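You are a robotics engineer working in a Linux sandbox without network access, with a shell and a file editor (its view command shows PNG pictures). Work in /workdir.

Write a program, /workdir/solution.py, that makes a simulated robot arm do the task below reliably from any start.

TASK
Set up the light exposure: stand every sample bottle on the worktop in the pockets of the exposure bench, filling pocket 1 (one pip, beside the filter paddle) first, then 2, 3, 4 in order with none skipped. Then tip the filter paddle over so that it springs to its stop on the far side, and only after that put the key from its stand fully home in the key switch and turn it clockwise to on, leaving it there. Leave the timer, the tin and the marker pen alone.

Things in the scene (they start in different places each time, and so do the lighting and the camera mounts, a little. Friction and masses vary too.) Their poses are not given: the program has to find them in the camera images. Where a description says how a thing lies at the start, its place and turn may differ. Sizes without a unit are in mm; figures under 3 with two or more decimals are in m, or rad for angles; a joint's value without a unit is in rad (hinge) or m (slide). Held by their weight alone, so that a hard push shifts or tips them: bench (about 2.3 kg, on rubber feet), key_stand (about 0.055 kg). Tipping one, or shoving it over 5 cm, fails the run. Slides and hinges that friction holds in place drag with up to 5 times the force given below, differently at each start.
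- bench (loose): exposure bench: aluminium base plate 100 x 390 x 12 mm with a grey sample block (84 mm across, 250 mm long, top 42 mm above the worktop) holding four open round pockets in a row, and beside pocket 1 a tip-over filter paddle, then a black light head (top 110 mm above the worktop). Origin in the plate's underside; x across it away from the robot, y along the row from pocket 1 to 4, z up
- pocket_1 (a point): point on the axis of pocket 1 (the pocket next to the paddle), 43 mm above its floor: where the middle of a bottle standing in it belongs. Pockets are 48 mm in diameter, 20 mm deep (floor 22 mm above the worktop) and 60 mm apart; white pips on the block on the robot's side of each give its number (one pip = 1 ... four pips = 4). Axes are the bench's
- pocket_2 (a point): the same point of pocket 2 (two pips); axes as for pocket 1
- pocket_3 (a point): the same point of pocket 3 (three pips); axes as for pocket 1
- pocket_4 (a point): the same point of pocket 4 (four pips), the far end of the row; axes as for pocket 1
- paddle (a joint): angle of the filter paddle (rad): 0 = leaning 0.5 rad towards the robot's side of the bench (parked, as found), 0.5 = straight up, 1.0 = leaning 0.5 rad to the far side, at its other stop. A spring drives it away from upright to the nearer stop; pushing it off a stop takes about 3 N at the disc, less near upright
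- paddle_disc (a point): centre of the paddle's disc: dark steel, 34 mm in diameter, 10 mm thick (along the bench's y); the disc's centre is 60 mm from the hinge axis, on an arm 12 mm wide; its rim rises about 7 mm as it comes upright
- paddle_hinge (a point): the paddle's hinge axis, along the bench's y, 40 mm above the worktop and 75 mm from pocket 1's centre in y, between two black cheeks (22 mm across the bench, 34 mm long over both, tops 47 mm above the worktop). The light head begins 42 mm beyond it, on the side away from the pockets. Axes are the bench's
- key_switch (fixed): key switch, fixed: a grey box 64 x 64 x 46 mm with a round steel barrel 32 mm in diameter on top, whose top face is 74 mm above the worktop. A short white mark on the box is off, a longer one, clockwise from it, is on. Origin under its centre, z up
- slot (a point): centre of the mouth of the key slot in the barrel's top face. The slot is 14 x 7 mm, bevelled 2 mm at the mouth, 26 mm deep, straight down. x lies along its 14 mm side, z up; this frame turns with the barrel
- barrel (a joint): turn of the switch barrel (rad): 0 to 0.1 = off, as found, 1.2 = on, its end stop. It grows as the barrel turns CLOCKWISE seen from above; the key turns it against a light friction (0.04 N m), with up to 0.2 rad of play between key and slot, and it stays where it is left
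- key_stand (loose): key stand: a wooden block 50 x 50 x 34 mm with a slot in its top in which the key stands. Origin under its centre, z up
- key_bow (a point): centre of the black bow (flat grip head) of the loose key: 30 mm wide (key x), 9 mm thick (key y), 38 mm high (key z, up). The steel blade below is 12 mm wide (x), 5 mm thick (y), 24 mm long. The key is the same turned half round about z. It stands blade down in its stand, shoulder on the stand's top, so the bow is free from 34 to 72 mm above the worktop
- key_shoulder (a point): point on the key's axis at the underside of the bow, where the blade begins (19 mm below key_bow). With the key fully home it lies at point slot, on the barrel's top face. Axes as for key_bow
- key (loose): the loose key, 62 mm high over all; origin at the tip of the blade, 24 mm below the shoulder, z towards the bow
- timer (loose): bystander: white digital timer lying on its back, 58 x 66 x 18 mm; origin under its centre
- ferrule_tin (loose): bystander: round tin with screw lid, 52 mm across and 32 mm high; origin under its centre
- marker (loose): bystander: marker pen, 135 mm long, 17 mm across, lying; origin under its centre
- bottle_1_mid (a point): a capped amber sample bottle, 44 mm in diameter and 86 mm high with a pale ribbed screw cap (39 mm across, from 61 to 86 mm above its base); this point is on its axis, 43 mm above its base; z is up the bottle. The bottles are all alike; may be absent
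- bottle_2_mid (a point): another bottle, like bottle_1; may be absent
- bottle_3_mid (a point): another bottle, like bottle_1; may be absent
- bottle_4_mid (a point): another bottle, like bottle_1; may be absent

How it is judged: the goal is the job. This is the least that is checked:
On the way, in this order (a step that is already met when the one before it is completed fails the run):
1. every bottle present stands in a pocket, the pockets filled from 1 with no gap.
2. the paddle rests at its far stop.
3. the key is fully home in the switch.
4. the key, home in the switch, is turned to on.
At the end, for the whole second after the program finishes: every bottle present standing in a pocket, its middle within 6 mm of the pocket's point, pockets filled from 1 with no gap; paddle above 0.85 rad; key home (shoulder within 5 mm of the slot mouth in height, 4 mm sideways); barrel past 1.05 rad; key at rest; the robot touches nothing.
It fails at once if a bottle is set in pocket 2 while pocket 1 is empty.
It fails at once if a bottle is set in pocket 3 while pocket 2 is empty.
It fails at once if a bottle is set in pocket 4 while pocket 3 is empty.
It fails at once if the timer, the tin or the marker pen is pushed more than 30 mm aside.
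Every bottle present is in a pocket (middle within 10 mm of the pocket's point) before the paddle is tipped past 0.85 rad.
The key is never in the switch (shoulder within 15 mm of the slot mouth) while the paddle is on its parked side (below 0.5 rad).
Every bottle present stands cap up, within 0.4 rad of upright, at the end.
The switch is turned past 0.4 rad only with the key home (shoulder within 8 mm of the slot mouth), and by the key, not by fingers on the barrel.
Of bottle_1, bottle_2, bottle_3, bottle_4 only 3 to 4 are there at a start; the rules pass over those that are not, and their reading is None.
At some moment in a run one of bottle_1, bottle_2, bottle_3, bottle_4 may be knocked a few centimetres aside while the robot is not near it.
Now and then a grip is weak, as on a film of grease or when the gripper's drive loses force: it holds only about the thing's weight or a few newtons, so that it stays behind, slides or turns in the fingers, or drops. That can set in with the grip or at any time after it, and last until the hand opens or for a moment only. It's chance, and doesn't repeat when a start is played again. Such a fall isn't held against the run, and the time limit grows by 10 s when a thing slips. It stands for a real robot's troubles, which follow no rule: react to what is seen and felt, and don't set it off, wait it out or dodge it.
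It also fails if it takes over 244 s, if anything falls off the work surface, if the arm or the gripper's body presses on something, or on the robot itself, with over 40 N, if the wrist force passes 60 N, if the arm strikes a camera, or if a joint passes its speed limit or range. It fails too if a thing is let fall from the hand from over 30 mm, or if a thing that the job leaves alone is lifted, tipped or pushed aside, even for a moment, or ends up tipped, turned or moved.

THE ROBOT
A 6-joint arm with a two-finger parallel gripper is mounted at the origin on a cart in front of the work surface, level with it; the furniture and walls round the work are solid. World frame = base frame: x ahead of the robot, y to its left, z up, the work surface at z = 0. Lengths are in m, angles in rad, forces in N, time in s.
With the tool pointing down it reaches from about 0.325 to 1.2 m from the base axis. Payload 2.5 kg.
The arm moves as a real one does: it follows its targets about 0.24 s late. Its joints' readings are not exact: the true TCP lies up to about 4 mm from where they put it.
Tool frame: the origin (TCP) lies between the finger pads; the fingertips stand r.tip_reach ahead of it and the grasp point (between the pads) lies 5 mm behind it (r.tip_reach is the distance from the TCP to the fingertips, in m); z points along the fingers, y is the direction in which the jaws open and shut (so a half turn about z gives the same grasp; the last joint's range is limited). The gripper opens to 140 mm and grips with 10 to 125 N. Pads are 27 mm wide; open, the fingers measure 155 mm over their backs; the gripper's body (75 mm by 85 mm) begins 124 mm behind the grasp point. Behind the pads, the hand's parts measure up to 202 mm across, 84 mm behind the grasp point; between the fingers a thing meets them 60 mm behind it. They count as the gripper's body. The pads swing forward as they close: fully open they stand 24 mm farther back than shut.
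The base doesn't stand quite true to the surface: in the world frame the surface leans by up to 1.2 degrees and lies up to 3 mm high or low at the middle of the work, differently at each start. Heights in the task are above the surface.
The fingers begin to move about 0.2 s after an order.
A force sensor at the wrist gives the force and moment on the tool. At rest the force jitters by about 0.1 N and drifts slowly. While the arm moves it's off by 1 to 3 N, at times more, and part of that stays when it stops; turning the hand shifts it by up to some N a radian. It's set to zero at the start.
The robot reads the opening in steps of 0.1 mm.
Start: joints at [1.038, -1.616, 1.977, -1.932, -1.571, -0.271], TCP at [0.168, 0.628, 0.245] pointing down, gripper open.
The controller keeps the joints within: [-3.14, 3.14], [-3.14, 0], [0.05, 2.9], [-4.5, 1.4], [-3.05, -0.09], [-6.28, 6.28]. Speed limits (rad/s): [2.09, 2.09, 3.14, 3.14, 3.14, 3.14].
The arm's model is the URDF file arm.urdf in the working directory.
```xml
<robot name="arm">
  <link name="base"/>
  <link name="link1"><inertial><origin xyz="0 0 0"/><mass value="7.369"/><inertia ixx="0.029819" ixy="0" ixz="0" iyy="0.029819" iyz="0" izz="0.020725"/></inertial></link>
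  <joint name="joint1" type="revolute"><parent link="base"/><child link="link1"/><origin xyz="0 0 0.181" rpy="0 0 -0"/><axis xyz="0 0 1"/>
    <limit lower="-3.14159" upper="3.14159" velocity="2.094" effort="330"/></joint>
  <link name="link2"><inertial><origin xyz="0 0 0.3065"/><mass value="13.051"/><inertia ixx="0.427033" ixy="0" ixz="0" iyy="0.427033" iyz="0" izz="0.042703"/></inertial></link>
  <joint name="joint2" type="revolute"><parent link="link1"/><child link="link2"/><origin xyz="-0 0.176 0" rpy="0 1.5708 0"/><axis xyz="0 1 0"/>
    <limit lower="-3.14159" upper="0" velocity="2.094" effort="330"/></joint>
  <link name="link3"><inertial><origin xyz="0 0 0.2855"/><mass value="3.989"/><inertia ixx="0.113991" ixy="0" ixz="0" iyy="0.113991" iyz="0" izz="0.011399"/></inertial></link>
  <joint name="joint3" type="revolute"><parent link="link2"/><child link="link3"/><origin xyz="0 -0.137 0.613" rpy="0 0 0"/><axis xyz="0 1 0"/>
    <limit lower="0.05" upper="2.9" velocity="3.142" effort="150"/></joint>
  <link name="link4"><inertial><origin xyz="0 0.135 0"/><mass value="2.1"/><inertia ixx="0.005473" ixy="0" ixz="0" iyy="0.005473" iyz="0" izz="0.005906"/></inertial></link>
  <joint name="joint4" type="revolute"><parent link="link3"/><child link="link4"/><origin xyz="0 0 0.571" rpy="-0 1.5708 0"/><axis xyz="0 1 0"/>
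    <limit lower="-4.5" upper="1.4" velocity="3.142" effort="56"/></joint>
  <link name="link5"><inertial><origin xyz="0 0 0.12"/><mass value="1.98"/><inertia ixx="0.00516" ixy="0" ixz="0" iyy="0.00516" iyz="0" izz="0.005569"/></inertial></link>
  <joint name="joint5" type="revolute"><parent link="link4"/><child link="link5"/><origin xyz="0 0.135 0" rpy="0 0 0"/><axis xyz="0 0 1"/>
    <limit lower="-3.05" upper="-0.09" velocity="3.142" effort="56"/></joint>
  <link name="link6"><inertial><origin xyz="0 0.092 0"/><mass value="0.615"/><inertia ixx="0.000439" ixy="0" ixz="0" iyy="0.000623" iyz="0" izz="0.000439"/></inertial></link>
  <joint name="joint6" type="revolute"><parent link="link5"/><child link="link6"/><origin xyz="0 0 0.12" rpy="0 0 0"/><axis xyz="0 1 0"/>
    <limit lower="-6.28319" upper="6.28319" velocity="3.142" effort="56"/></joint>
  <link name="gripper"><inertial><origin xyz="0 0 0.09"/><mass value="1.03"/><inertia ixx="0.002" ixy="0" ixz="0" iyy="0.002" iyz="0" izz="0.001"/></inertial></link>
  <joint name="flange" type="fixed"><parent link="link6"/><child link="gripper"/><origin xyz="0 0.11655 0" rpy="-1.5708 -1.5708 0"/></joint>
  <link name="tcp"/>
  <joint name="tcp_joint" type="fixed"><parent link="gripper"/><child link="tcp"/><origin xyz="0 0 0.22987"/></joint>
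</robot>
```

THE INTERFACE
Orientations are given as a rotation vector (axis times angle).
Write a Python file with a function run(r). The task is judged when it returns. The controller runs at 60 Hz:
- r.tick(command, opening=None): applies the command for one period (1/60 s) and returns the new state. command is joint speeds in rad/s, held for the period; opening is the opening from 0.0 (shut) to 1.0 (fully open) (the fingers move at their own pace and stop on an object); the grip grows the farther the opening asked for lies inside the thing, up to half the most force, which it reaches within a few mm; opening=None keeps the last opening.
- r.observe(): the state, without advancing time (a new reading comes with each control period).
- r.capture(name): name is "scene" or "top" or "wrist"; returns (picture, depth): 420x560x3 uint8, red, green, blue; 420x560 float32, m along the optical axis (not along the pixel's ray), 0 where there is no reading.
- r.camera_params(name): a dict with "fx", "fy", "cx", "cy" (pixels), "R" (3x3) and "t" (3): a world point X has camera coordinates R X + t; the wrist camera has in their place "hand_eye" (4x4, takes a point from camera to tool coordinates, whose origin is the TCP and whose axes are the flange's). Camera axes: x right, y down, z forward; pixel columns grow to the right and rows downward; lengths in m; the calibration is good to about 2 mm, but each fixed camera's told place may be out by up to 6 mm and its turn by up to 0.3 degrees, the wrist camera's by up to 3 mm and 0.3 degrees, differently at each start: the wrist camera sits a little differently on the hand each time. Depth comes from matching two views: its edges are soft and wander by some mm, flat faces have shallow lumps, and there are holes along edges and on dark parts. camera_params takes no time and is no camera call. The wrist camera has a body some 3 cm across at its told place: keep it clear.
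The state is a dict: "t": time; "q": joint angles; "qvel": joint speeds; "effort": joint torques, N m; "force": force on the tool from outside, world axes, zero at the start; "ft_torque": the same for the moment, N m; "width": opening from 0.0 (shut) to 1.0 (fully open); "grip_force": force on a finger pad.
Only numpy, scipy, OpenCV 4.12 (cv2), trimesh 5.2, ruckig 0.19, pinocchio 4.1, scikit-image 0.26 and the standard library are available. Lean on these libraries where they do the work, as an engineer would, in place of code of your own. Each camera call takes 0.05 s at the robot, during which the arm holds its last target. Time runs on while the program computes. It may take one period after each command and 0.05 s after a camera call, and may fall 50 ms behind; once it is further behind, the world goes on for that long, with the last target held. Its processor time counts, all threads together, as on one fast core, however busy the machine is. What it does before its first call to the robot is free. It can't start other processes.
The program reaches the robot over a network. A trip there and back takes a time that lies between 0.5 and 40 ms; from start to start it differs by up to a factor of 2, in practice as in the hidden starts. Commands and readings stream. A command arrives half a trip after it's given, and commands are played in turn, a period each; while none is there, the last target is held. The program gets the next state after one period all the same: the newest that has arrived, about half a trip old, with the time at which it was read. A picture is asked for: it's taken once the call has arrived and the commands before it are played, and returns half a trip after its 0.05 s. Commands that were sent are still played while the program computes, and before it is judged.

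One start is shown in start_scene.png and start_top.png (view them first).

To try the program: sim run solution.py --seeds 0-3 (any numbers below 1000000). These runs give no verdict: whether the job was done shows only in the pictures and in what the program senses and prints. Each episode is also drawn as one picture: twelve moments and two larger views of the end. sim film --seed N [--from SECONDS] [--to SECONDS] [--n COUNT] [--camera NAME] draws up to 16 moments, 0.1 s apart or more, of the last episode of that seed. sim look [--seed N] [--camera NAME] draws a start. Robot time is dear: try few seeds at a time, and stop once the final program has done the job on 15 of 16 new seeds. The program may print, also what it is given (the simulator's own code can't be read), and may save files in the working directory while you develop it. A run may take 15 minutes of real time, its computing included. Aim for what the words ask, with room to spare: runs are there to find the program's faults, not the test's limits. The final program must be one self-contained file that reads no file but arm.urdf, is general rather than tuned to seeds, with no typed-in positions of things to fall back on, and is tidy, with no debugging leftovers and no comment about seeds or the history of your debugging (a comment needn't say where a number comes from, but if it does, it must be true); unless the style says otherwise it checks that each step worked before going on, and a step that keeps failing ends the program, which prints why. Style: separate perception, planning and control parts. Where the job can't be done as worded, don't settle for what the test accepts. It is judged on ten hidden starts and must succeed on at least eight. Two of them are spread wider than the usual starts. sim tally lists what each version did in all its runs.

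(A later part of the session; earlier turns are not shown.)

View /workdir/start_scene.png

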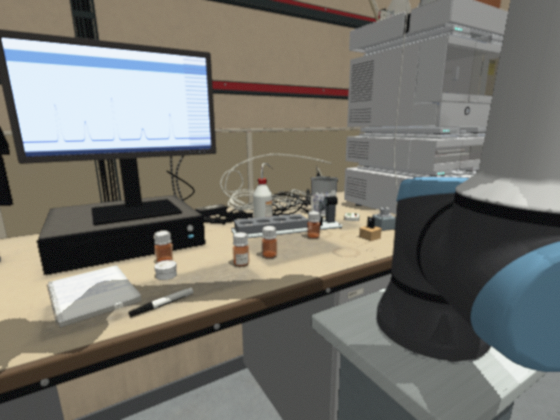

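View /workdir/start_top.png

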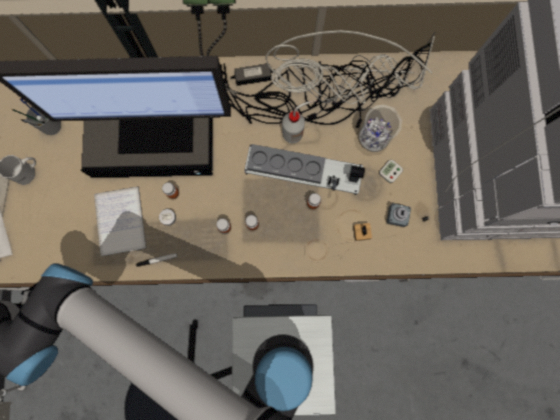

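```bash
cd /workdir; cat > solution.py <<'E'
"""Set up the light exposure: bottles into the pockets, paddle over, key in and turned on.

Parts: geometry, perception (pictures -> poses), planning (poses -> clear paths),
control (paths -> joint speeds) and the job, which strings them together and checks each step.

All positions are in the worktop frame: the base frame levelled so that the worktop is z = 0.
A hand pose is the vector (x, y, z, yaw, pitch) of the TCP: yaw is the heading of the tool's
x axis (the camera's side), pitch leans the fingers towards that heading, 0 being straight down.
"""
from dataclasses import dataclass

import cv2
import numpy as np
import pinocchio as pin
import ruckig
from scipy import ndimage
from scipy.optimize import least_squares
from scipy.spatial import cKDTree
from scipy.spatial.transform import Rotation

cv2.setNumThreads(1)

# The things, in metres.
BOTTLE_RADIUS, BOTTLE_HEIGHT, CAP_RADIUS, CAP_START = 0.022, 0.086, 0.0195, 0.061
BLOCK_TOP, POCKET_FLOOR, POCKET_PITCH, POCKET_RADIUS = 0.042, 0.022, 0.060, 0.024
PIP_OFFSET, PIP_PITCH = 0.034, 0.007
PADDLE_Y, DISC_RADIUS, DISC_SWING = -0.075, 0.017, 0.029
BOX_TOP, BARREL_TOP, BARREL_TRAVEL = 0.046, 0.074, 1.2
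STAND_TOP, BOW_HEIGHT, BOW_WIDTH, BOW_THICKNESS, BLADE_LENGTH = 0.034, 0.038, 0.030, 0.009, 0.024

# The robot.
PERIOD = 1 / 60
SERVO_LAG = 0.15
FULL_OPENING, TIP_REACH, TIP_SWING, FINGER_THICKNESS = 0.140, 0.014, 0.024, 0.0075
SPEED_LIMITS = np.array([2.09, 2.09, 3.14, 3.14, 3.14, 3.14])
JOINT_LOW = np.array([-3.14, -3.14, 0.05, -4.5, -3.05, -6.28])
JOINT_HIGH = np.array([3.14, 0.0, 2.9, 1.4, -0.09, 6.28])
UP = np.array([0.0, 0.0, 1.0])


class StepFailed(Exception):
    """A step did not work; it may be tried again."""


class GiveUp(Exception):
    """A step keeps failing; the program ends."""


# ====================================================================== geometry

def heading(angle):
    return np.array([np.cos(angle), np.sin(angle)])


def rot2(angle):
    c, s = np.cos(angle), np.sin(angle)
    return np.array([[c, -s], [s, c]])


def wrap(angle, period=2 * np.pi):
    return (angle + period / 2) % period - period / 2


def transform(matrix, points):
    return points @ matrix[:3, :3].T + matrix[:3, 3]


def turn_between(a, b):
    """The smallest rotation that takes the unit vector a to the nearby unit vector b."""
    return Rotation.from_rotvec(np.cross(a, b)).as_matrix()


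def hand_pose(xy, z, yaw, pitch=0.0):
    return np.array([xy[0], xy[1], z, yaw, pitch])


def at_height(pose, z):
    return hand_pose(pose, z, pose[3], pose[4])


def shifted(pose, offset):
    return pose + np.pad(offset, (0, 5 - len(offset)))


def pose_matrix(pose):
    c, s, cp, sp = np.cos(pose[3]), np.sin(pose[3]), np.cos(pose[4]), np.sin(pose[4])
    return np.array([[c * cp, s, c * sp, pose[0]],
                     [s * cp, -c, s * sp, pose[1]],
                     [sp, 0.0, -cp, pose[2]],
                     [0.0, 0.0, 0.0, 1.0]])


def tip_reach(gap):
    """How far the fingertips stand ahead of the TCP with the jaws `gap` apart."""
    return TIP_REACH - TIP_SWING * (gap / FULL_OPENING) ** 2


@dataclass
class Bench:
    """The bench's frame: origin on pocket 1's axis, x away from the robot, y along the row."""
    origin: np.ndarray
    yaw: float

    def to_worktop(self, xy):
        return np.asarray(xy) @ rot2(self.yaw).T + self.origin

    def to_bench(self, xy):
        return (xy - self.origin) @ rot2(self.yaw)

    def pocket(self, index):
        return self.to_worktop([0.0, index * POCKET_PITCH])


class Kinematics:
    def __init__(self):
        self.model = pin.buildModelFromUrdf("arm.urdf")
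        self.data = self.model.createData()
        self.tcp = self.model.getFrameId("tcp")
        self.base = np.eye(4)  # the robot's base in the worktop frame

    def tool(self, q):
        pin.framesForwardKinematics(self.model, self.data, q)
        return self.base @ self.data.oMf[self.tcp].homogeneous

    def pose(self, q, near_yaw=0.0):
        tool = self.tool(q)
        yaw = near_yaw + wrap(np.arctan2(tool[0, 1], -tool[1, 1]) - near_yaw)
        return hand_pose(tool[:2, 3], tool[2, 3], yaw, np.arctan2(tool[2, 0], -tool[2, 2]))

    def skeleton(self, q):
        """The origins of the six joints and the TCP."""
        tool = self.tool(q)
        joints = np.array([self.data.oMi[i].translation for i in range(1, 7)])
        return np.vstack([transform(self.base, joints), tool[:3, 3]])

    def solve(self, pose, q):
        """Joint angles near q for a hand pose, or None if there are none within the limits."""
        goal = np.linalg.solve(self.base, pose_matrix(pose))
        for _ in range(40):
            pin.framesForwardKinematics(self.model, self.data, q)
            now = self.data.oMf[self.tcp]
            error = np.concatenate([goal[:3, 3] - now.translation, pin.log3(goal[:3, :3] @ now.rotation.T)])
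            if np.abs(error).max() < 1e-7:
                return q if np.all((q > JOINT_LOW + 0.06) & (q < JOINT_HIGH - 0.06)) else None
            jacobian = pin.computeFrameJacobian(self.model, self.data, q, self.tcp, pin.LOCAL_WORLD_ALIGNED)
            step = np.linalg.solve(jacobian.T @ jacobian + 1e-8 * np.eye(6), jacobian.T @ error)
            q = q + step * min(1.0, 0.4 / np.abs(step).max())
        return None


# ====================================================================== perception

GRID_CELL = 0.004
GRID_CORNER = np.array([0.10, -0.80])
GRID_SHAPE = (240, 400)
GRID_XY = np.moveaxis(np.indices(GRID_SHAPE), 0, -1) * GRID_CELL + GRID_CORNER
PIPS = np.array([[-PIP_OFFSET, n * POCKET_PITCH + (i - n / 2) * PIP_PITCH] for n in range(4) for i in range(n + 1)])


def grid_index(xy):
    index = np.rint((xy - GRID_CORNER) / GRID_CELL).astype(int)
    return np.clip(index[..., 0], 0, GRID_SHAPE[0] - 1), np.clip(index[..., 1], 0, GRID_SHAPE[1] - 1)


def distance_from(xy, points=GRID_XY):
    return np.hypot(points[..., 0] - xy[0], points[..., 1] - xy[1])


class View:
    """A picture and its depth, as points in the worktop frame."""

    def __init__(self, colour, depth, params, camera):
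        self.colour, self.depth, self.params = colour.astype(np.float32), depth, params
        self.valid = depth > 0
        rows, cols = np.indices(depth.shape)
        self.camera_points = np.dstack([(cols - params["cx"]) / params["fx"] * depth,
                                        (rows - params["cy"]) / params["fy"] * depth, depth])
        self.place(camera)

    def place(self, camera):
        self.camera = camera
        self.points = transform(camera, self.camera_points)

    def sample(self, image, points):
        """The image's values where the points (rows x columns x 3) appear."""
        local = (points - self.camera[:3, 3]) @ self.camera[:3, :3]
        cols = local[..., 0] / local[..., 2] * self.params["fx"] + self.params["cx"]
        rows = local[..., 1] / local[..., 2] * self.params["fy"] + self.params["cy"]
        return cv2.remap(image.astype(np.float32), cols.astype(np.float32), rows.astype(np.float32), cv2.INTER_LINEAR)

    def plan_view(self, image, xs, ys, z, origin, yaw=0.0):
        """The image laid out on a level plane at height z: (values, their xy)."""
        xy = np.dstack(np.meshgrid(xs, ys, indexing="ij")) @ rot2(yaw).T + origin
        return self.sample(image, np.dstack([xy, np.full(xy.shape[:2], z)])), xy

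    def near(self, xy, radius, low, high):
        """Mask of the pixels within `radius` of xy and between two heights."""
        z = self.points[..., 2]
        return self.valid & (z > low) & (z < high) & (distance_from(xy, self.points) < radius)

    def level_near(self, xy, radius, z, tolerance=0.008):
        """Measured height of a level face expected at z."""
        mask = self.near(xy, radius, z - tolerance, z + tolerance)
        if mask.sum() < 40:
            raise StepFailed(f"no face seen at a height of {z * 1000:.0f} mm")
        return float(np.median(self.points[mask, 2]))

    def height_map(self):
        """The highest point seen in each grid cell; NaN where nothing was seen."""
        points = self.points[self.valid]
        heights = np.full(GRID_SHAPE, -np.inf)
        np.maximum.at(heights, grid_index(points[:, :2]), points[:, 2])
        return np.where(np.isfinite(heights), heights, np.nan)


def fit_worktop(view):
    """Unit normal and a point of the worktop, which is the commonest level near z = 0."""
    points = view.points[::3, ::3][view.valid[::3, ::3]]
    points = points[(np.abs(points[:, 2]) < 0.035) & (points[:, 0] > 0.25)]
    if len(points) < 200:
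        raise StepFailed("the worktop is not in view")
    design = np.c_[points[:, :2], np.ones(len(points))]
    residual = points[:, 2] - np.median(points[:, 2])
    for _ in range(8):
        inliers = np.abs(residual) < 2.5 * np.median(np.abs(residual))
        plane = np.linalg.lstsq(design[inliers], points[inliers, 2], rcond=None)[0]
        residual = points[:, 2] - design @ plane
    normal = np.array([-plane[0], -plane[1], 1.0])
    return normal / np.linalg.norm(normal), points[inliers].mean(axis=0)


def levelling(normal, point):
    """The transform that makes the plane through `point` z = 0 and keeps that point's xy."""
    matrix = np.eye(4)
    matrix[:3, :3] = turn_between(normal, UP)
    matrix[:3, 3] = point * [1, 1, 0] - matrix[:3, :3] @ point
    return matrix


class Cameras:
    """Takes views, and holds the corrections to the cameras' told places."""

    def __init__(self, robot, kinematics):
        self.robot, self.kinematics = robot, kinematics
        self.hand_eye = np.array(robot.camera_params("wrist")["hand_eye"], float)
        self.top_shift = np.zeros(2)

    def top(self):
        """The overhead view, levelled and with the arm masked out."""
        params = self.robot.camera_params("top")
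        shots = [self.robot.capture("top") for _ in range(4)]
        depths = np.array([depth for _, depth in shots])
        count = (depths > 0).sum(axis=0)
        depth = np.where(count >= 2, depths.sum(axis=0) / np.maximum(count, 1), 0.0)
        camera = np.eye(4)
        camera[:3, :3] = np.transpose(params["R"])
        camera[:3, 3] = -camera[:3, :3] @ params["t"]
        view = View(shots[0][0], depth, params, self.kinematics.base @ camera)
        bones = self.kinematics.skeleton(self.robot.observe()["q"])
        arm = np.vstack([np.linspace(a, b, 12) for a, b in zip(bones, bones[1:])])
        raised = view.valid & (view.points[..., 2] > 0.12)
        on_arm = np.zeros_like(raised)
        on_arm[raised] = np.isfinite(cKDTree(arm).query(view.points[raised], distance_upper_bound=0.2)[0])
        view.valid &= ~ndimage.binary_dilation(on_arm, iterations=4)
        camera = levelling(*fit_worktop(view)) @ view.camera
        camera[:2, 3] += self.top_shift
        view.place(camera)
        return view

    def wrist(self):
        """The wrist view; `valid` leaves out the hand and what it holds, `in_hand` marks them."""
        colour, depth = self.robot.capture("wrist")
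        q = self.robot.observe()["q"]
        view = View(colour, depth, self.robot.camera_params("wrist"), self.kinematics.tool(q) @ self.hand_eye)
        view.q = q
        view.tool_points = transform(self.hand_eye, view.camera_points)
        x, y, z = np.moveaxis(view.tool_points, -1, 0)
        view.in_hand = view.valid & (np.abs(x) < 0.04) & (np.abs(y) < 0.11) & (z < TIP_REACH + 0.003)
        view.valid &= cv2.dilate(view.in_hand.astype(np.uint8), np.ones((15, 15), np.uint8)) == 0
        return view

    def calibrate(self, views, rough):
        """Correct the wrist camera's mount, the worktop's lean and the top camera's place.

        The two views show the bench from one place, with the hand turned half round between them,
        so an error of the mount shows with opposite signs in the two. Returns the bench.
        """
        def replace_views():
            for view in views:
                view.place(self.kinematics.tool(view.q) @ self.hand_eye)

        normals = [fit_worktop(view)[0] for view in views]
        normal = np.sum(normals, axis=0) / np.linalg.norm(np.sum(normals, axis=0))
        hand = self.kinematics.tool(views[0].q)[:3, :3]
        self.hand_eye[:3, :3] = hand.T @ turn_between(normals[0], normal) @ hand @ self.hand_eye[:3, :3]
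        replace_views()
        point = np.mean([fit_worktop(view)[1] for view in views], axis=0)
        self.kinematics.base = levelling(normal, point) @ self.kinematics.base
        replace_views()
        middle = [-PIP_OFFSET, 1.5 * POCKET_PITCH]
        benches = [refine_bench(view, rough, reach=0.025, least=6) for view in views]
        error = (benches[1].to_worktop(middle) - benches[0].to_worktop(middle)) / 2
        if np.linalg.norm(error) > 0.008:
            raise StepFailed("the two views of the bench disagree")
        self.hand_eye[:3, 3] += hand.T @ np.append(error, 0.0)
        bench = Bench((benches[0].origin + benches[1].origin) / 2, (benches[0].yaw + benches[1].yaw) / 2)
        self.top_shift += bench.to_worktop(middle) - rough.to_worktop(middle)
        return bench


class Survey:
    """Rough places of the things, from the overhead view."""

    def __init__(self, view):
        heights = view.height_map()
        self.seen = ndimage.binary_closing(np.isfinite(heights), iterations=2)
        nearest = ndimage.distance_transform_edt(np.isnan(heights), return_distances=False, return_indices=True)
        self.heights = ndimage.median_filter(np.maximum(heights[tuple(nearest)], 0.0), 3).astype(np.float32)
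        colour = view.sample(view.colour, np.dstack([GRID_XY, self.heights])) + 1.0
        self.tint = colour / np.median(colour[self.seen & (self.heights < 0.006)], axis=0)

    @staticmethod
    def ring_mean(image, inner, outer):
        reach = int(outer / GRID_CELL) + 1
        radius = np.hypot(*np.mgrid[-reach:reach + 1, -reach:reach + 1]) * GRID_CELL
        kernel = ((radius >= inner) & (radius <= outer)).astype(np.float32)
        return cv2.filter2D(image.astype(np.float32), -1, kernel / kernel.sum())

    def misfit(self, inner, outer, low, high):
        """For each cell, how badly a ring round it keeps between two heights (0 to 1)."""
        excess = np.maximum(low - self.heights, self.heights - high)
        return self.ring_mean(np.clip(excess / 0.015, 0, 1), inner, outer)

    @staticmethod
    def best_places(cost, limit):
        cost, places = cost.copy(), []
        while cost.min() < limit and len(places) < 8:
            best = GRID_XY[np.unravel_index(cost.argmin(), GRID_SHAPE)]
            patch = (distance_from(best) < 0.015) & (cost < cost.min() + 0.1)
            places.append(GRID_XY[patch].mean(axis=0))
            cost[distance_from(best) < 0.04] = np.inf
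        return places

    def bench(self):
        reach = 62
        xy = np.moveaxis(np.mgrid[-reach:reach + 1, -reach:reach + 1], 0, -1) * GRID_CELL
        image, best = np.minimum(self.heights, 0.05), (np.inf, None)
        for yaw in np.radians(np.arange(-60, 60.1, 1.5)):
            x, y = np.moveaxis(xy @ rot2(yaw), -1, 0)
            model = np.where((np.abs(x) < 0.042) & (np.abs(y - 0.09) < 0.125), BLOCK_TOP, 0.008)
            for index in range(4):
                model[np.hypot(x, y - index * POCKET_PITCH) < POCKET_RADIUS - 0.002] = POCKET_FLOOR
            mask = (np.abs(x) < 0.06) & (np.abs(y - 0.09) < 0.143)
            cost = cv2.matchTemplate(image, model.astype(np.float32), cv2.TM_SQDIFF, mask=mask.astype(np.float32))
            row, col = np.unravel_index(cost.argmin(), cost.shape)
            error = np.sqrt(max(cost[row, col], 0) / mask.sum())
            if error < best[0]:
                best = (error, Bench(GRID_XY[row + reach, col + reach].copy(), yaw))
        if best[0] > 0.014:
            raise StepFailed("the bench is not in the overhead view")
        return best[1]

    @staticmethod
    def on_bench(bench):
        x, y = np.moveaxis(bench.to_bench(GRID_XY), -1, 0)
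        return (np.abs(x) < 0.058) & (y > -0.175) & (y < 0.225)

    def standing_bottles(self, bench):
        cost = self.misfit(0, 0.012, 0.081, 0.094) + self.misfit(0.034, 0.042, 0, 0.03)
        pale = self.ring_mean(self.tint[..., 2], 0, 0.010) > 0.55
        return self.best_places(np.where(pale & ~self.on_bench(bench), cost, np.inf), 0.55)

    def switches(self, bench):
        cost = (self.misfit(0, 0.011, 0.064, 0.078) + self.misfit(0.021, 0.029, 0.042, 0.054)
                + self.misfit(0.050, 0.058, 0, 0.02))
        grey = self.ring_mean(self.tint[..., 2] / self.tint[..., 0], 0, 0.028) > 1.1
        return self.best_places(np.where(grey & ~self.on_bench(bench), cost, np.inf), 1.2)

    def key_stands(self, bench):
        cost = self.misfit(0.012, 0.022, 0.029, 0.048) + self.misfit(0.041, 0.049, 0, 0.015)
        wooden = self.ring_mean(self.tint[..., 2] / self.tint[..., 0], 0.010, 0.022) < 0.85
        return self.best_places(np.where(wooden & ~self.on_bench(bench), cost, np.inf), 0.8)


def refine_bench(view, bench, reach=0.004, least=3):
    """The bench's pose from its pips, given a pose that is good to within `reach`."""
    cell = 0.0004
    xs, ys = np.arange(-0.07, 0.002, cell), np.arange(-0.04, 0.23, cell)
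    top = view.level_near(bench.pocket(1.5), 0.12, BLOCK_TOP)
    image, xy = view.plan_view(np.log(view.colour.mean(axis=2) + 5), xs, ys, top, bench.origin, bench.yaw)
    level = view.valid & (np.abs(view.points[..., 2] - top) < 0.004)
    on_block = view.plan_view(cv2.blur(level.astype(np.float32), (5, 5)), xs, ys, top, bench.origin, bench.yaw)[0]
    raised = cv2.morphologyEx(image, cv2.MORPH_TOPHAT, np.ones((17, 17), np.uint8))
    spots = cv2.GaussianBlur(raised, (0, 0), 3.0)
    found = xy[(spots == ndimage.maximum_filter(spots, 11)) & (spots > 0.18) & (on_block > 0.7)]
    if len(found) < least:
        raise StepFailed("the bench's pips are not in view")
    tree, best = cKDTree(found), (0.0, None)
    for yaw in bench.yaw + np.linspace(-2, 2, 13) * reach:
        pips = Bench(bench.origin, yaw).to_worktop(PIPS - PIPS.mean(axis=0))
        pips += bench.to_worktop(PIPS.mean(axis=0)) - bench.origin
        shifts = (found[:, None] - pips).reshape(-1, 2)
        for shift in shifts[np.linalg.norm(shifts, axis=1) < reach]:
            gaps, nearest = tree.query(pips + shift)
            score = np.maximum(1 - (gaps / 0.002) ** 2, 0).sum()
            if score > best[0]:
                best = (score, gaps < 0.002, nearest)
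    if best[1] is None or best[1].sum() < least:
        raise StepFailed("the bench's pips were not recognised")
    model, seen = PIPS[best[1]], found[best[2][best[1]]]

    def residuals(p):
        return np.append((Bench(p[:2], p[2]).to_worktop(model) - seen).ravel(), 0.02 * (p[2] - bench.yaw))

    fit = least_squares(residuals, [*bench.origin, bench.yaw], loss="soft_l1", f_scale=0.0003).x
    return Bench(fit[:2], fit[2])


def find_discs(points, mask, radius, focal):
    """Centres of the patches of `mask` that have the size of a disc of that radius."""
    count, labels = cv2.connectedComponents(cv2.morphologyEx(mask.astype(np.uint8), cv2.MORPH_CLOSE, np.ones((3, 3))))
    centres = []
    for label in np.flatnonzero(np.bincount(labels.ravel(), minlength=count)[1:] > 200) + 1:
        patch = points[(labels == label) & mask]
        (x, y), size = cv2.minEnclosingCircle(patch[:, :2].astype(np.float32) * 1000)
        area = cv2.contourArea(cv2.convexHull(patch[:, :2].astype(np.float32) * 1000))
        if abs(size / 1000 - radius) < 0.005 and area > 0.7 * np.pi * (radius * 1000) ** 2:
            centres.append(np.append(patch[:, :2].mean(axis=0), np.median(patch[:, 2])))
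    return centres


def find_cap(view, xy, reach, base=0.0):
    """Centre of the top of the bottle that stands on the level `base` nearest xy, or None."""
    top = base + BOTTLE_HEIGHT
    mask = view.near(xy, reach + 0.03, top - 0.006, top + 0.005)
    caps = [cap for cap in find_discs(view.points, mask, CAP_RADIUS, 0) if distance_from(xy, cap) < reach]
    return min(caps, key=lambda cap: distance_from(xy, cap), default=None)


def cap_in_hand(view):
    """Centre of the top of the held bottle in the tool frame, or None."""
    x, y, _ = np.moveaxis(view.tool_points, -1, 0)
    pale = view.in_hand & (np.hypot(x, y) < 0.035) & (view.colour.min(axis=2) > 45)
    if pale.sum() < 300:
        return None
    points = view.tool_points[pale]
    top = points[points[:, 2] < np.percentile(points[:, 2], 20) + 0.003]
    low, high = np.percentile(top[:, :2], [1, 99], axis=0)
    return np.append((low + high) / 2, np.median(top[:, 2]))


def find_disc(view, bench):
    """Centre of the paddle's disc in the bench's frame."""
    points = view.points[view.near(bench.to_worktop([0, PADDLE_Y]), 0.11, 0.094, 0.125)]
    local = bench.to_bench(points[:, :2])
    local = local[np.abs(local[:, 1] - PADDLE_Y) < 0.012]
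    if len(local) < 60:
        raise StepFailed("the paddle's disc is not in view")
    return np.percentile(local, [3, 97], axis=0).mean(axis=0)


def find_dark_bar(view, xy, z, reach, length, width):
    """Centre and heading of a dark rectangle of about that size on the level z, near xy."""
    cell = 0.00025
    span = np.arange(-reach - length / 2, reach + length / 2, cell)
    image, grid = view.plan_view(view.colour.max(axis=2), span, span, z, xy)
    inside = view.plan_view(~cv2.dilate(view.in_hand.astype(np.uint8), np.ones((9, 9))).astype(bool), span, span, z, xy)[0] > 0.5
    if inside.mean() < 0.5:
        raise StepFailed("the hand hides the place")
    black = np.percentile(image[inside], 0.7)
    best = (np.inf, None, None)
    for threshold in black + np.array([6, 9, 13, 18, 25, 35]):
        dark = cv2.morphologyEx((inside & (image < threshold)).astype(np.uint8), cv2.MORPH_OPEN, np.ones((7, 7)))
        count, labels, stats, _ = cv2.connectedComponentsWithStats(dark)
        for label in np.flatnonzero(stats[1:, cv2.CC_STAT_AREA] * cell ** 2 > 0.4 * length * width) + 1:
            patch = grid[labels == label]
            spread, axes = np.linalg.eigh(np.cov(patch.T))
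            error = np.abs(np.sqrt(12 * spread) - [width, length]).sum()
            if error < best[0]:
                best = (error, patch.mean(axis=0), np.arctan2(axes[1, 1], axes[0, 1]))
    if best[0] > 0.007:
        raise StepFailed("no dark bar of the right size is in view")
    return best[1], best[2]


def find_slot(view, xy):
    """Centre of the slot's mouth and the heading of its long side."""
    top = view.level_near(xy, 0.03, BARREL_TOP)
    centre = np.median(view.points[view.near(xy, 0.035, top - 0.003, top + 0.003), :2], axis=0)
    centre, yaw = find_dark_bar(view, centre, top - 0.002, 0.007, 0.014, 0.007)
    return np.append(centre, top), yaw


def find_upright_key(view, xy, shoulder):
    """Shoulder point and heading of a key that stands near xy with its shoulder at about that height."""
    top = shoulder + BOW_HEIGHT
    centre, yaw = find_dark_bar(view, xy, top - 0.012, 0.018, BOW_WIDTH, BOW_THICKNESS)
    heights = view.points[view.near(centre, 0.008, shoulder + 0.015, top + 0.03), 2]
    if len(heights) < 15:
        raise StepFailed("the key does not stand there")
    return np.append(centre, np.percentile(heights, 75) - BOW_HEIGHT), yaw


# ====================================================================== planning

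class Obstacles:
    """A height map of the scene that tells how far points are from it."""

    LEVELS = np.concatenate([np.arange(0.010, 0.13, 0.006), np.arange(0.13, 0.65, 0.025)])

    def __init__(self, heights):
        self.heights = heights.copy()
        self.fields = None

    def update(self, view, xy, radius):
        seen = view.height_map()
        seen_cells = np.isfinite(seen) & (distance_from(xy) < radius)
        self.heights[seen_cells] = seen[seen_cells]
        self.fields = None

    def set_disc(self, xy, radius, height):
        self.heights[distance_from(xy) < radius] = height
        self.fields = None

    def distance(self, points):
        if self.fields is None:
            below = np.append(0.007, self.LEVELS[:-1] + 0.002)
            self.fields = np.dstack([cv2.distanceTransform((self.heights < level).astype(np.uint8), cv2.DIST_L2, 5)
                                     for level in below]).clip(0, 100) * GRID_CELL
        sideways = self.fields[grid_index(points[:, :2])]
        above = np.maximum(points[:, 2:] - self.LEVELS, 0).astype(np.float32)
        return np.sqrt((sideways ** 2 + above ** 2).min(axis=1))


def hand_spheres(gap, camera):
    """Spheres (x, y, z, radius) in the tool frame that cover the hand with its jaws `gap` apart."""
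    tip, half, spheres = tip_reach(gap), gap / 2, []
    for side in (-1, 1):
        for x in (-0.009, 0.0, 0.009):
            spheres += [(x, side * (half + 0.004), tip - z, 0.005) for z in (0.004, 0.014, 0.026, 0.038)]
        for x in (-0.007, 0.007):
            spheres += [(x, side * (half + 0.007), tip - z, 0.010) for z in (0.053, 0.068)]
            spheres += [(x, side * y, z, 0.013)
                        for y, z in np.linspace((half + 0.020, tip - 0.084), (0.052, -0.145), 4)]
    spheres += [(0, 0, z, 0.05) for z in (-0.165, -0.2, -0.24, -0.29)]
    return np.array(spheres + [(*camera, 0.03), (0, 0, -0.345, 0.065)])


def bottle_spheres(base):
    """Spheres that cover a bottle held along the fingers, its base at `base` on the tool's z axis."""
    rim = [(*(0.016 * heading(a)), base - 0.006, 0.006) for a in np.arange(8) * np.pi / 4]
    return np.array(rim + [(0, 0, base - z, BOTTLE_RADIUS) for z in (0.022, 0.04)])


class Planner:
    """Chooses hand poses and paths that are within reach and clear of the scene."""

    MARGIN = 0.010

    def __init__(self, kinematics, cameras, obstacles, home):
        self.kinematics, self.cameras, self.obstacles, self.home = kinematics, cameras, obstacles, home

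    def joints(self, pose):
        """Joint angles for a pose, with the elbow and wrist as at the start; None if out of reach."""
        if np.hypot(pose[0], pose[1]) < 0.25:
            return None
        seed = self.home.copy()
        seed[0] = np.arctan2(pose[1], pose[0]) - 0.3
        seed[5] = seed[0] - pose[3]
        return self.kinematics.solve(pose, seed)

    def clearance(self, poses, gap, load=None):
        """The least distance of the hand, its load and the wrist from the scene over the poses."""
        spheres = hand_spheres(gap, self.cameras.hand_eye[:3, 3])
        if load is not None:
            spheres = np.vstack([spheres, load])
        centres = np.vstack([transform(pose_matrix(pose), spheres[:, :3]) for pose in poses])
        return float((self.obstacles.distance(centres) - np.tile(spheres[:, 3], len(poses))).min())

    def arm_fits(self, poses):
        """Whether the arm reaches the poses with its wrist and forearm clear of the scene and the hand."""
        for pose in poses:
            q = self.joints(pose)
            if q is None:
                return False
            bones = self.kinematics.skeleton(q)
            links = np.vstack([np.linspace(bones[2], bones[3], 8), bones[4:6]])
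            tool = self.kinematics.tool(q)
            hand = transform(tool, np.array([self.cameras.hand_eye[:3, 3], (0, 0, -0.17), (0, 0, -0.07)]))
            if self.obstacles.distance(links).min() < 0.085 or links[:, 2].min() < 0.1:
                return False
            if cKDTree(links[:-1]).query(hand)[0].min() < 0.125:
                return False
        return True

    @staticmethod
    def sweep(waypoints, step=0.012):
        """Poses along the straight lines between the waypoints."""
        poses = []
        for a, b in zip(waypoints, waypoints[1:]):
            length = np.linalg.norm(b[:3] - a[:3]) + 0.07 * abs(b[3] - a[3]) + 0.2 * abs(b[4] - a[4])
            poses.extend(np.linspace(a, b, int(length / step) + 2))
        return poses

    @staticmethod
    def unwind(pose, current):
        """The same pose with the yaw that is the shortest turn away and leaves the last joint room."""
        yaw = current[3] + wrap(pose[3] - current[3])
        return hand_pose(pose, pose[2], yaw if abs(yaw) < 3.8 else wrap(yaw), pose[4])

    def choose(self, options, gap, enough=0.012, least=0.001, load=None):
        """The first option (a list of waypoints) with room enough, or else the roomiest."""
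        best = (least, None)
        for waypoints in options:
            room = self.clearance(self.sweep(waypoints), gap, load)
            if room > best[0] and self.arm_fits(waypoints):
                best = (room, waypoints)
                if room >= enough:
                    break
        if best[1] is None:
            raise StepFailed("there is no room for the hand")
        return best[1]

    def route(self, start, goal, gap, load=None):
        """Waypoints from start to goal: up, across as low as is clear (by a detour if need be), down."""
        goal = self.unwind(goal, start)
        along = goal[:2] - start[:2]
        aside = np.array([-along[1], along[0]]) / max(np.linalg.norm(along), 1e-6)
        needed = min(self.MARGIN, self.clearance([start, goal], gap, load) - 0.001)
        lowest = max(start[2], goal[2])
        for z in lowest + np.array([0, 0.02, 0.045, 0.075, 0.11, 0.16]):
            a, b = at_height(start, z), at_height(goal, z)
            detours = [[shifted(a + share * (b - a), side * offset * aside)]
                       for offset in (0.04, 0.08, 0.13) for side in (1, -1) for share in (0.5, 0.2, 0.8)]
            turns = [[hand_pose(b, z, a[3], a[4])], [hand_pose(a, z, b[3], b[4])]]
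            for via in [[]] + turns + detours:
                across = self.sweep([a, *via, b])
                if self.clearance(across, gap, load) >= needed and self.arm_fits(across[::5]):
                    return [a, *via, b, goal]
        raise StepFailed("there is no clear path")

    def viewpoint(self, xy, z, yaws, gap):
        """A pose at height z or above that has the wrist camera straight over xy."""
        def options():
            for height in (z, z + 0.04):
                for yaw in yaws:
                    pose = hand_pose(xy, height, wrap(yaw))
                    pose = shifted(pose, xy - transform(pose_matrix(pose), self.cameras.hand_eye[:3, 3])[:2])
                    yield [pose, pose]
        return self.choose(options(), gap, enough=0.015, least=0.008)[0]


def yaws_near(yaw, spread=np.pi, step=np.pi / 12):
    """Headings round `yaw`, the nearest first."""
    return [wrap(yaw + offset) for offset in sorted(np.arange(-spread, spread + 1e-6, step), key=abs)]


# ====================================================================== control

class Arm:
    """Streams straight hand motions and gripper orders, watching the wrist force."""

    BUMP_FORCE = 22.0

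    def __init__(self, robot, kinematics):
        self.robot, self.kinematics = robot, kinematics
        self.state = robot.observe()
        self.target = self.state["q"].copy()
        self.pose = kinematics.pose(self.target)
        self.opening = 1.0
        self.force, self.torque = np.zeros(3), np.zeros(3)
        self.force_zero, self.torque_zero = np.zeros(3), np.zeros(3)

    @property
    def gap(self):
        return self.state["width"] * FULL_OPENING

    @property
    def push(self):
        return self.force - self.force_zero

    @property
    def twist(self):
        return self.torque - self.torque_zero

    def step(self, target):
        speed = (target - self.target) / PERIOD
        speed /= max(1.0, np.abs(speed / (0.8 * SPEED_LIMITS)).max())
        self.state = self.robot.tick(speed, self.opening)
        self.target = self.target + speed * PERIOD
        self.force += 0.5 * (self.state["force"] - self.force)
        self.torque += 0.5 * (self.state["ft_torque"] - self.torque)

    def wait(self, seconds):
        for _ in range(round(seconds / PERIOD)):
            self.step(self.target)

    def settle(self):
        for _ in range(45):
            if np.abs(self.state["q"] - self.target).max() < 4e-4:
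                break
            self.step(self.target)

    def zero_force(self):
        self.settle()
        self.wait(0.1)
        self.force_zero, self.torque_zero = self.force.copy(), self.torque.copy()

    def halt(self):
        """Take the target back to where the arm is now."""
        q = self.state["q"].copy()
        while np.abs(q - self.target).max() > 1e-9:
            self.step(q)
        self.pose = self.kinematics.pose(q, self.pose[3])

    def set_gap(self, gap):
        self.opening = gap / FULL_OPENING

    def jaws(self, gap):
        """Order the jaws to a gap and wait until they stand still."""
        self.set_gap(gap)
        self.wait(0.3)
        for _ in range(20):
            before = self.gap
            self.wait(0.07)
            if abs(self.gap - before) < 0.00025:
                break

    @staticmethod
    def profile(duration, ramp):
        """A smooth rise from 0 to 1, a value a period, at a top rate of 1 / duration."""
        limits, trajectory = ruckig.InputParameter(1), ruckig.Trajectory(1)
        limits.target_position = [1.0]
        limits.max_velocity, limits.max_acceleration = [1 / duration], [1 / ramp]
        limits.max_jerk = [8 / ramp]
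        ruckig.Ruckig(1).calculate(limits, trajectory)
        times = np.minimum(np.arange(0, trajectory.duration + PERIOD, PERIOD), trajectory.duration)
        return [trajectory.at_time(t)[0][0] for t in times]

    def targets(self, goal, speed, turn_speed):
        """Joint targets along the straight line to the goal, led so as to make up for the servos' lag."""
        change = goal - self.pose
        length, angle = np.linalg.norm(change[:3]), max(abs(change[3]), 2.5 * abs(change[4]))
        knots, path = np.linspace(0, 1, int(length / 0.005 + angle / 0.04) + 2), [self.target]
        for share in knots[1:]:
            path.append(self.kinematics.solve(self.pose + share * change, path[-1]))
            if path[-1] is None:
                raise StepFailed("the path leaves the arm's reach")
        path = np.array(path)
        joint_time = np.abs(np.diff(path, axis=0) / (0.55 * SPEED_LIMITS)).max() / knots[1]
        shares = self.profile(max(length / speed, angle / turn_speed, joint_time, 0.02),
                              max(length / (3.0 * max(speed, 0.05)), joint_time / 3.0, 0.01))
        shares = np.array(shares) + SERVO_LAG / PERIOD * np.append(np.diff(shares), 0.0)
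        place = shares / knots[1]
        index = np.clip(place.astype(int), 0, len(path) - 2)
        return path[index] + (place - index)[:, None] * (path[index + 1] - path[index])

    def move(self, goal, speed=0.3, turn_speed=1.6, until=None):
        """Move in a straight line. Returns True if `until()` stopped the motion early."""
        if np.abs(goal - self.pose).max() < 1e-5:
            return False
        start_force = self.force.copy()
        for target in self.targets(goal, speed, turn_speed):
            self.step(target)
            if until is not None and until():
                self.halt()
                return True
            if np.linalg.norm(self.force - start_force) > self.BUMP_FORCE and np.linalg.norm(self.force) > self.BUMP_FORCE:
                self.halt()
                raise StepFailed("the hand bumped into something")
        self.pose = goal.copy()
        return False

    def feel(self, goal, speed, force):
        """Move slowly until the hand meets that force. Returns the force met, or None."""
        peak = np.zeros(3)

        def touched():
            peak[:] = self.push
            return np.linalg.norm(peak) > force

        if not self.move(goal, speed, until=touched):
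            self.settle()
        return peak if touched() or np.linalg.norm(peak) > force else None
E
cat > t_top.py <<'E'
import pickle,glob,numpy as np,cv2,time
from solution import *
class R:
    def __init__(s,D):s.D=D;s.i=0
    def capture(s,n):s.i+=1;return s.D['top'][s.i%3]
    def camera_params(s,n):return s.D['p'] if n=='top' else s.D['w']
    def observe(s):return s.D['s']
out=[]
for f in sorted(glob.glob('d/top_*')):
    t=time.process_time();r=R(pickle.load(open(f,'rb')));c=Cameras(r,Kinematics());v=c.top();s=Survey(v);t1=time.process_time();b=s.bench()
    B,W,K=s.standing_bottles(b),s.switches(b),s.key_stands(b);print(round(t1-t,2),round(time.process_time()-t,2),len(B),len(W),len(K),b)
    im=cv2.resize(np.hstack([np.clip(s.tint[...,::-1]*150,0,255).astype('u1')]),None,fx=2,fy=2)
    if len(out)%4==3: im=cv2.resize(cv2.applyColorMap(np.clip(s.heights/.25*255,0,255).astype('u1'),cv2.COLORMAP_TURBO),None,fx=2,fy=2)
    def P(p):return tuple(((p-GRID_CORNER)/GRID_CELL*2+.5)[::-1].astype(int).tolist())
    for i in range(4):cv2.circle(im,P(b.pocket(i)),12,(0,255,255))
    for L,col in((B,(0,255,0)),(W,(255,0,0)),(K,(0,0,255))):
        for i,p in enumerate(L):cv2.circle(im,P(p),16,col,2 if i==0 else 1)
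    out.append(im[60:400,100:700][::-1,::-1])
cv2.imwrite('m.png',np.vstack([np.hstack(out[i*3:i*3+3]) for i in range(4)]))
E
python t_top.py
```

View /workdir/m.png

```text
0.12 0.74 4 6 1 Bench(origin=array([ 0.62 , -0.084]), yaw=np.float64(-0.1308996938995747))
0.11 0.81 5 5 1 Bench(origin=array([ 0.6  , -0.064]), yaw=np.float64(0.1832595714594046))
0.1 0.73 7 5 1 Bench(origin=array([ 0.62 , -0.092]), yaw=np.float64(0.1832595714594046))
0.1 0.73 4 4 1 Bench(origin=array([0.596, 0.02 ]), yaw=np.float64(0.3665191429188092))
0.11 0.72 3 5 1 Bench(origin=array([ 0.624, -0.072]), yaw=np.float64(-0.05235987755982989))
0.09 0.7 5 5 2 Bench(origin=array([ 0.624, -0.016]), yaw=np.float64(0.3141592653589793))
0.09 0.71 5 6 1 Bench(origin=array([0.6  , 0.088]), yaw=np.float64(0.34033920413889424))
0.1 0.76 4 7 1 Bench(origin=array([ 0.604, -0.076]), yaw=np.float64(-0.3141592653589793))
0.09 0.78 4 5 1 Bench(origin=array([ 0.64 , -0.092]), yaw=np.float64(-0.15707963267948966))
0.1 0.83 7 6 2 Bench(origin=array([ 0.588, -0.08 ]), yaw=np.float64(-0.07853981633974483))
0.1 0.79 4 5 2 Bench(origin=array([ 0.568, -0.008]), yaw=np.float64(-0.026179938779914945))
0.09 0.74 6 7 1 Bench(origin=array([ 0.612, -0.06 ]), yaw=np.float64(0.026179938779914945))
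```

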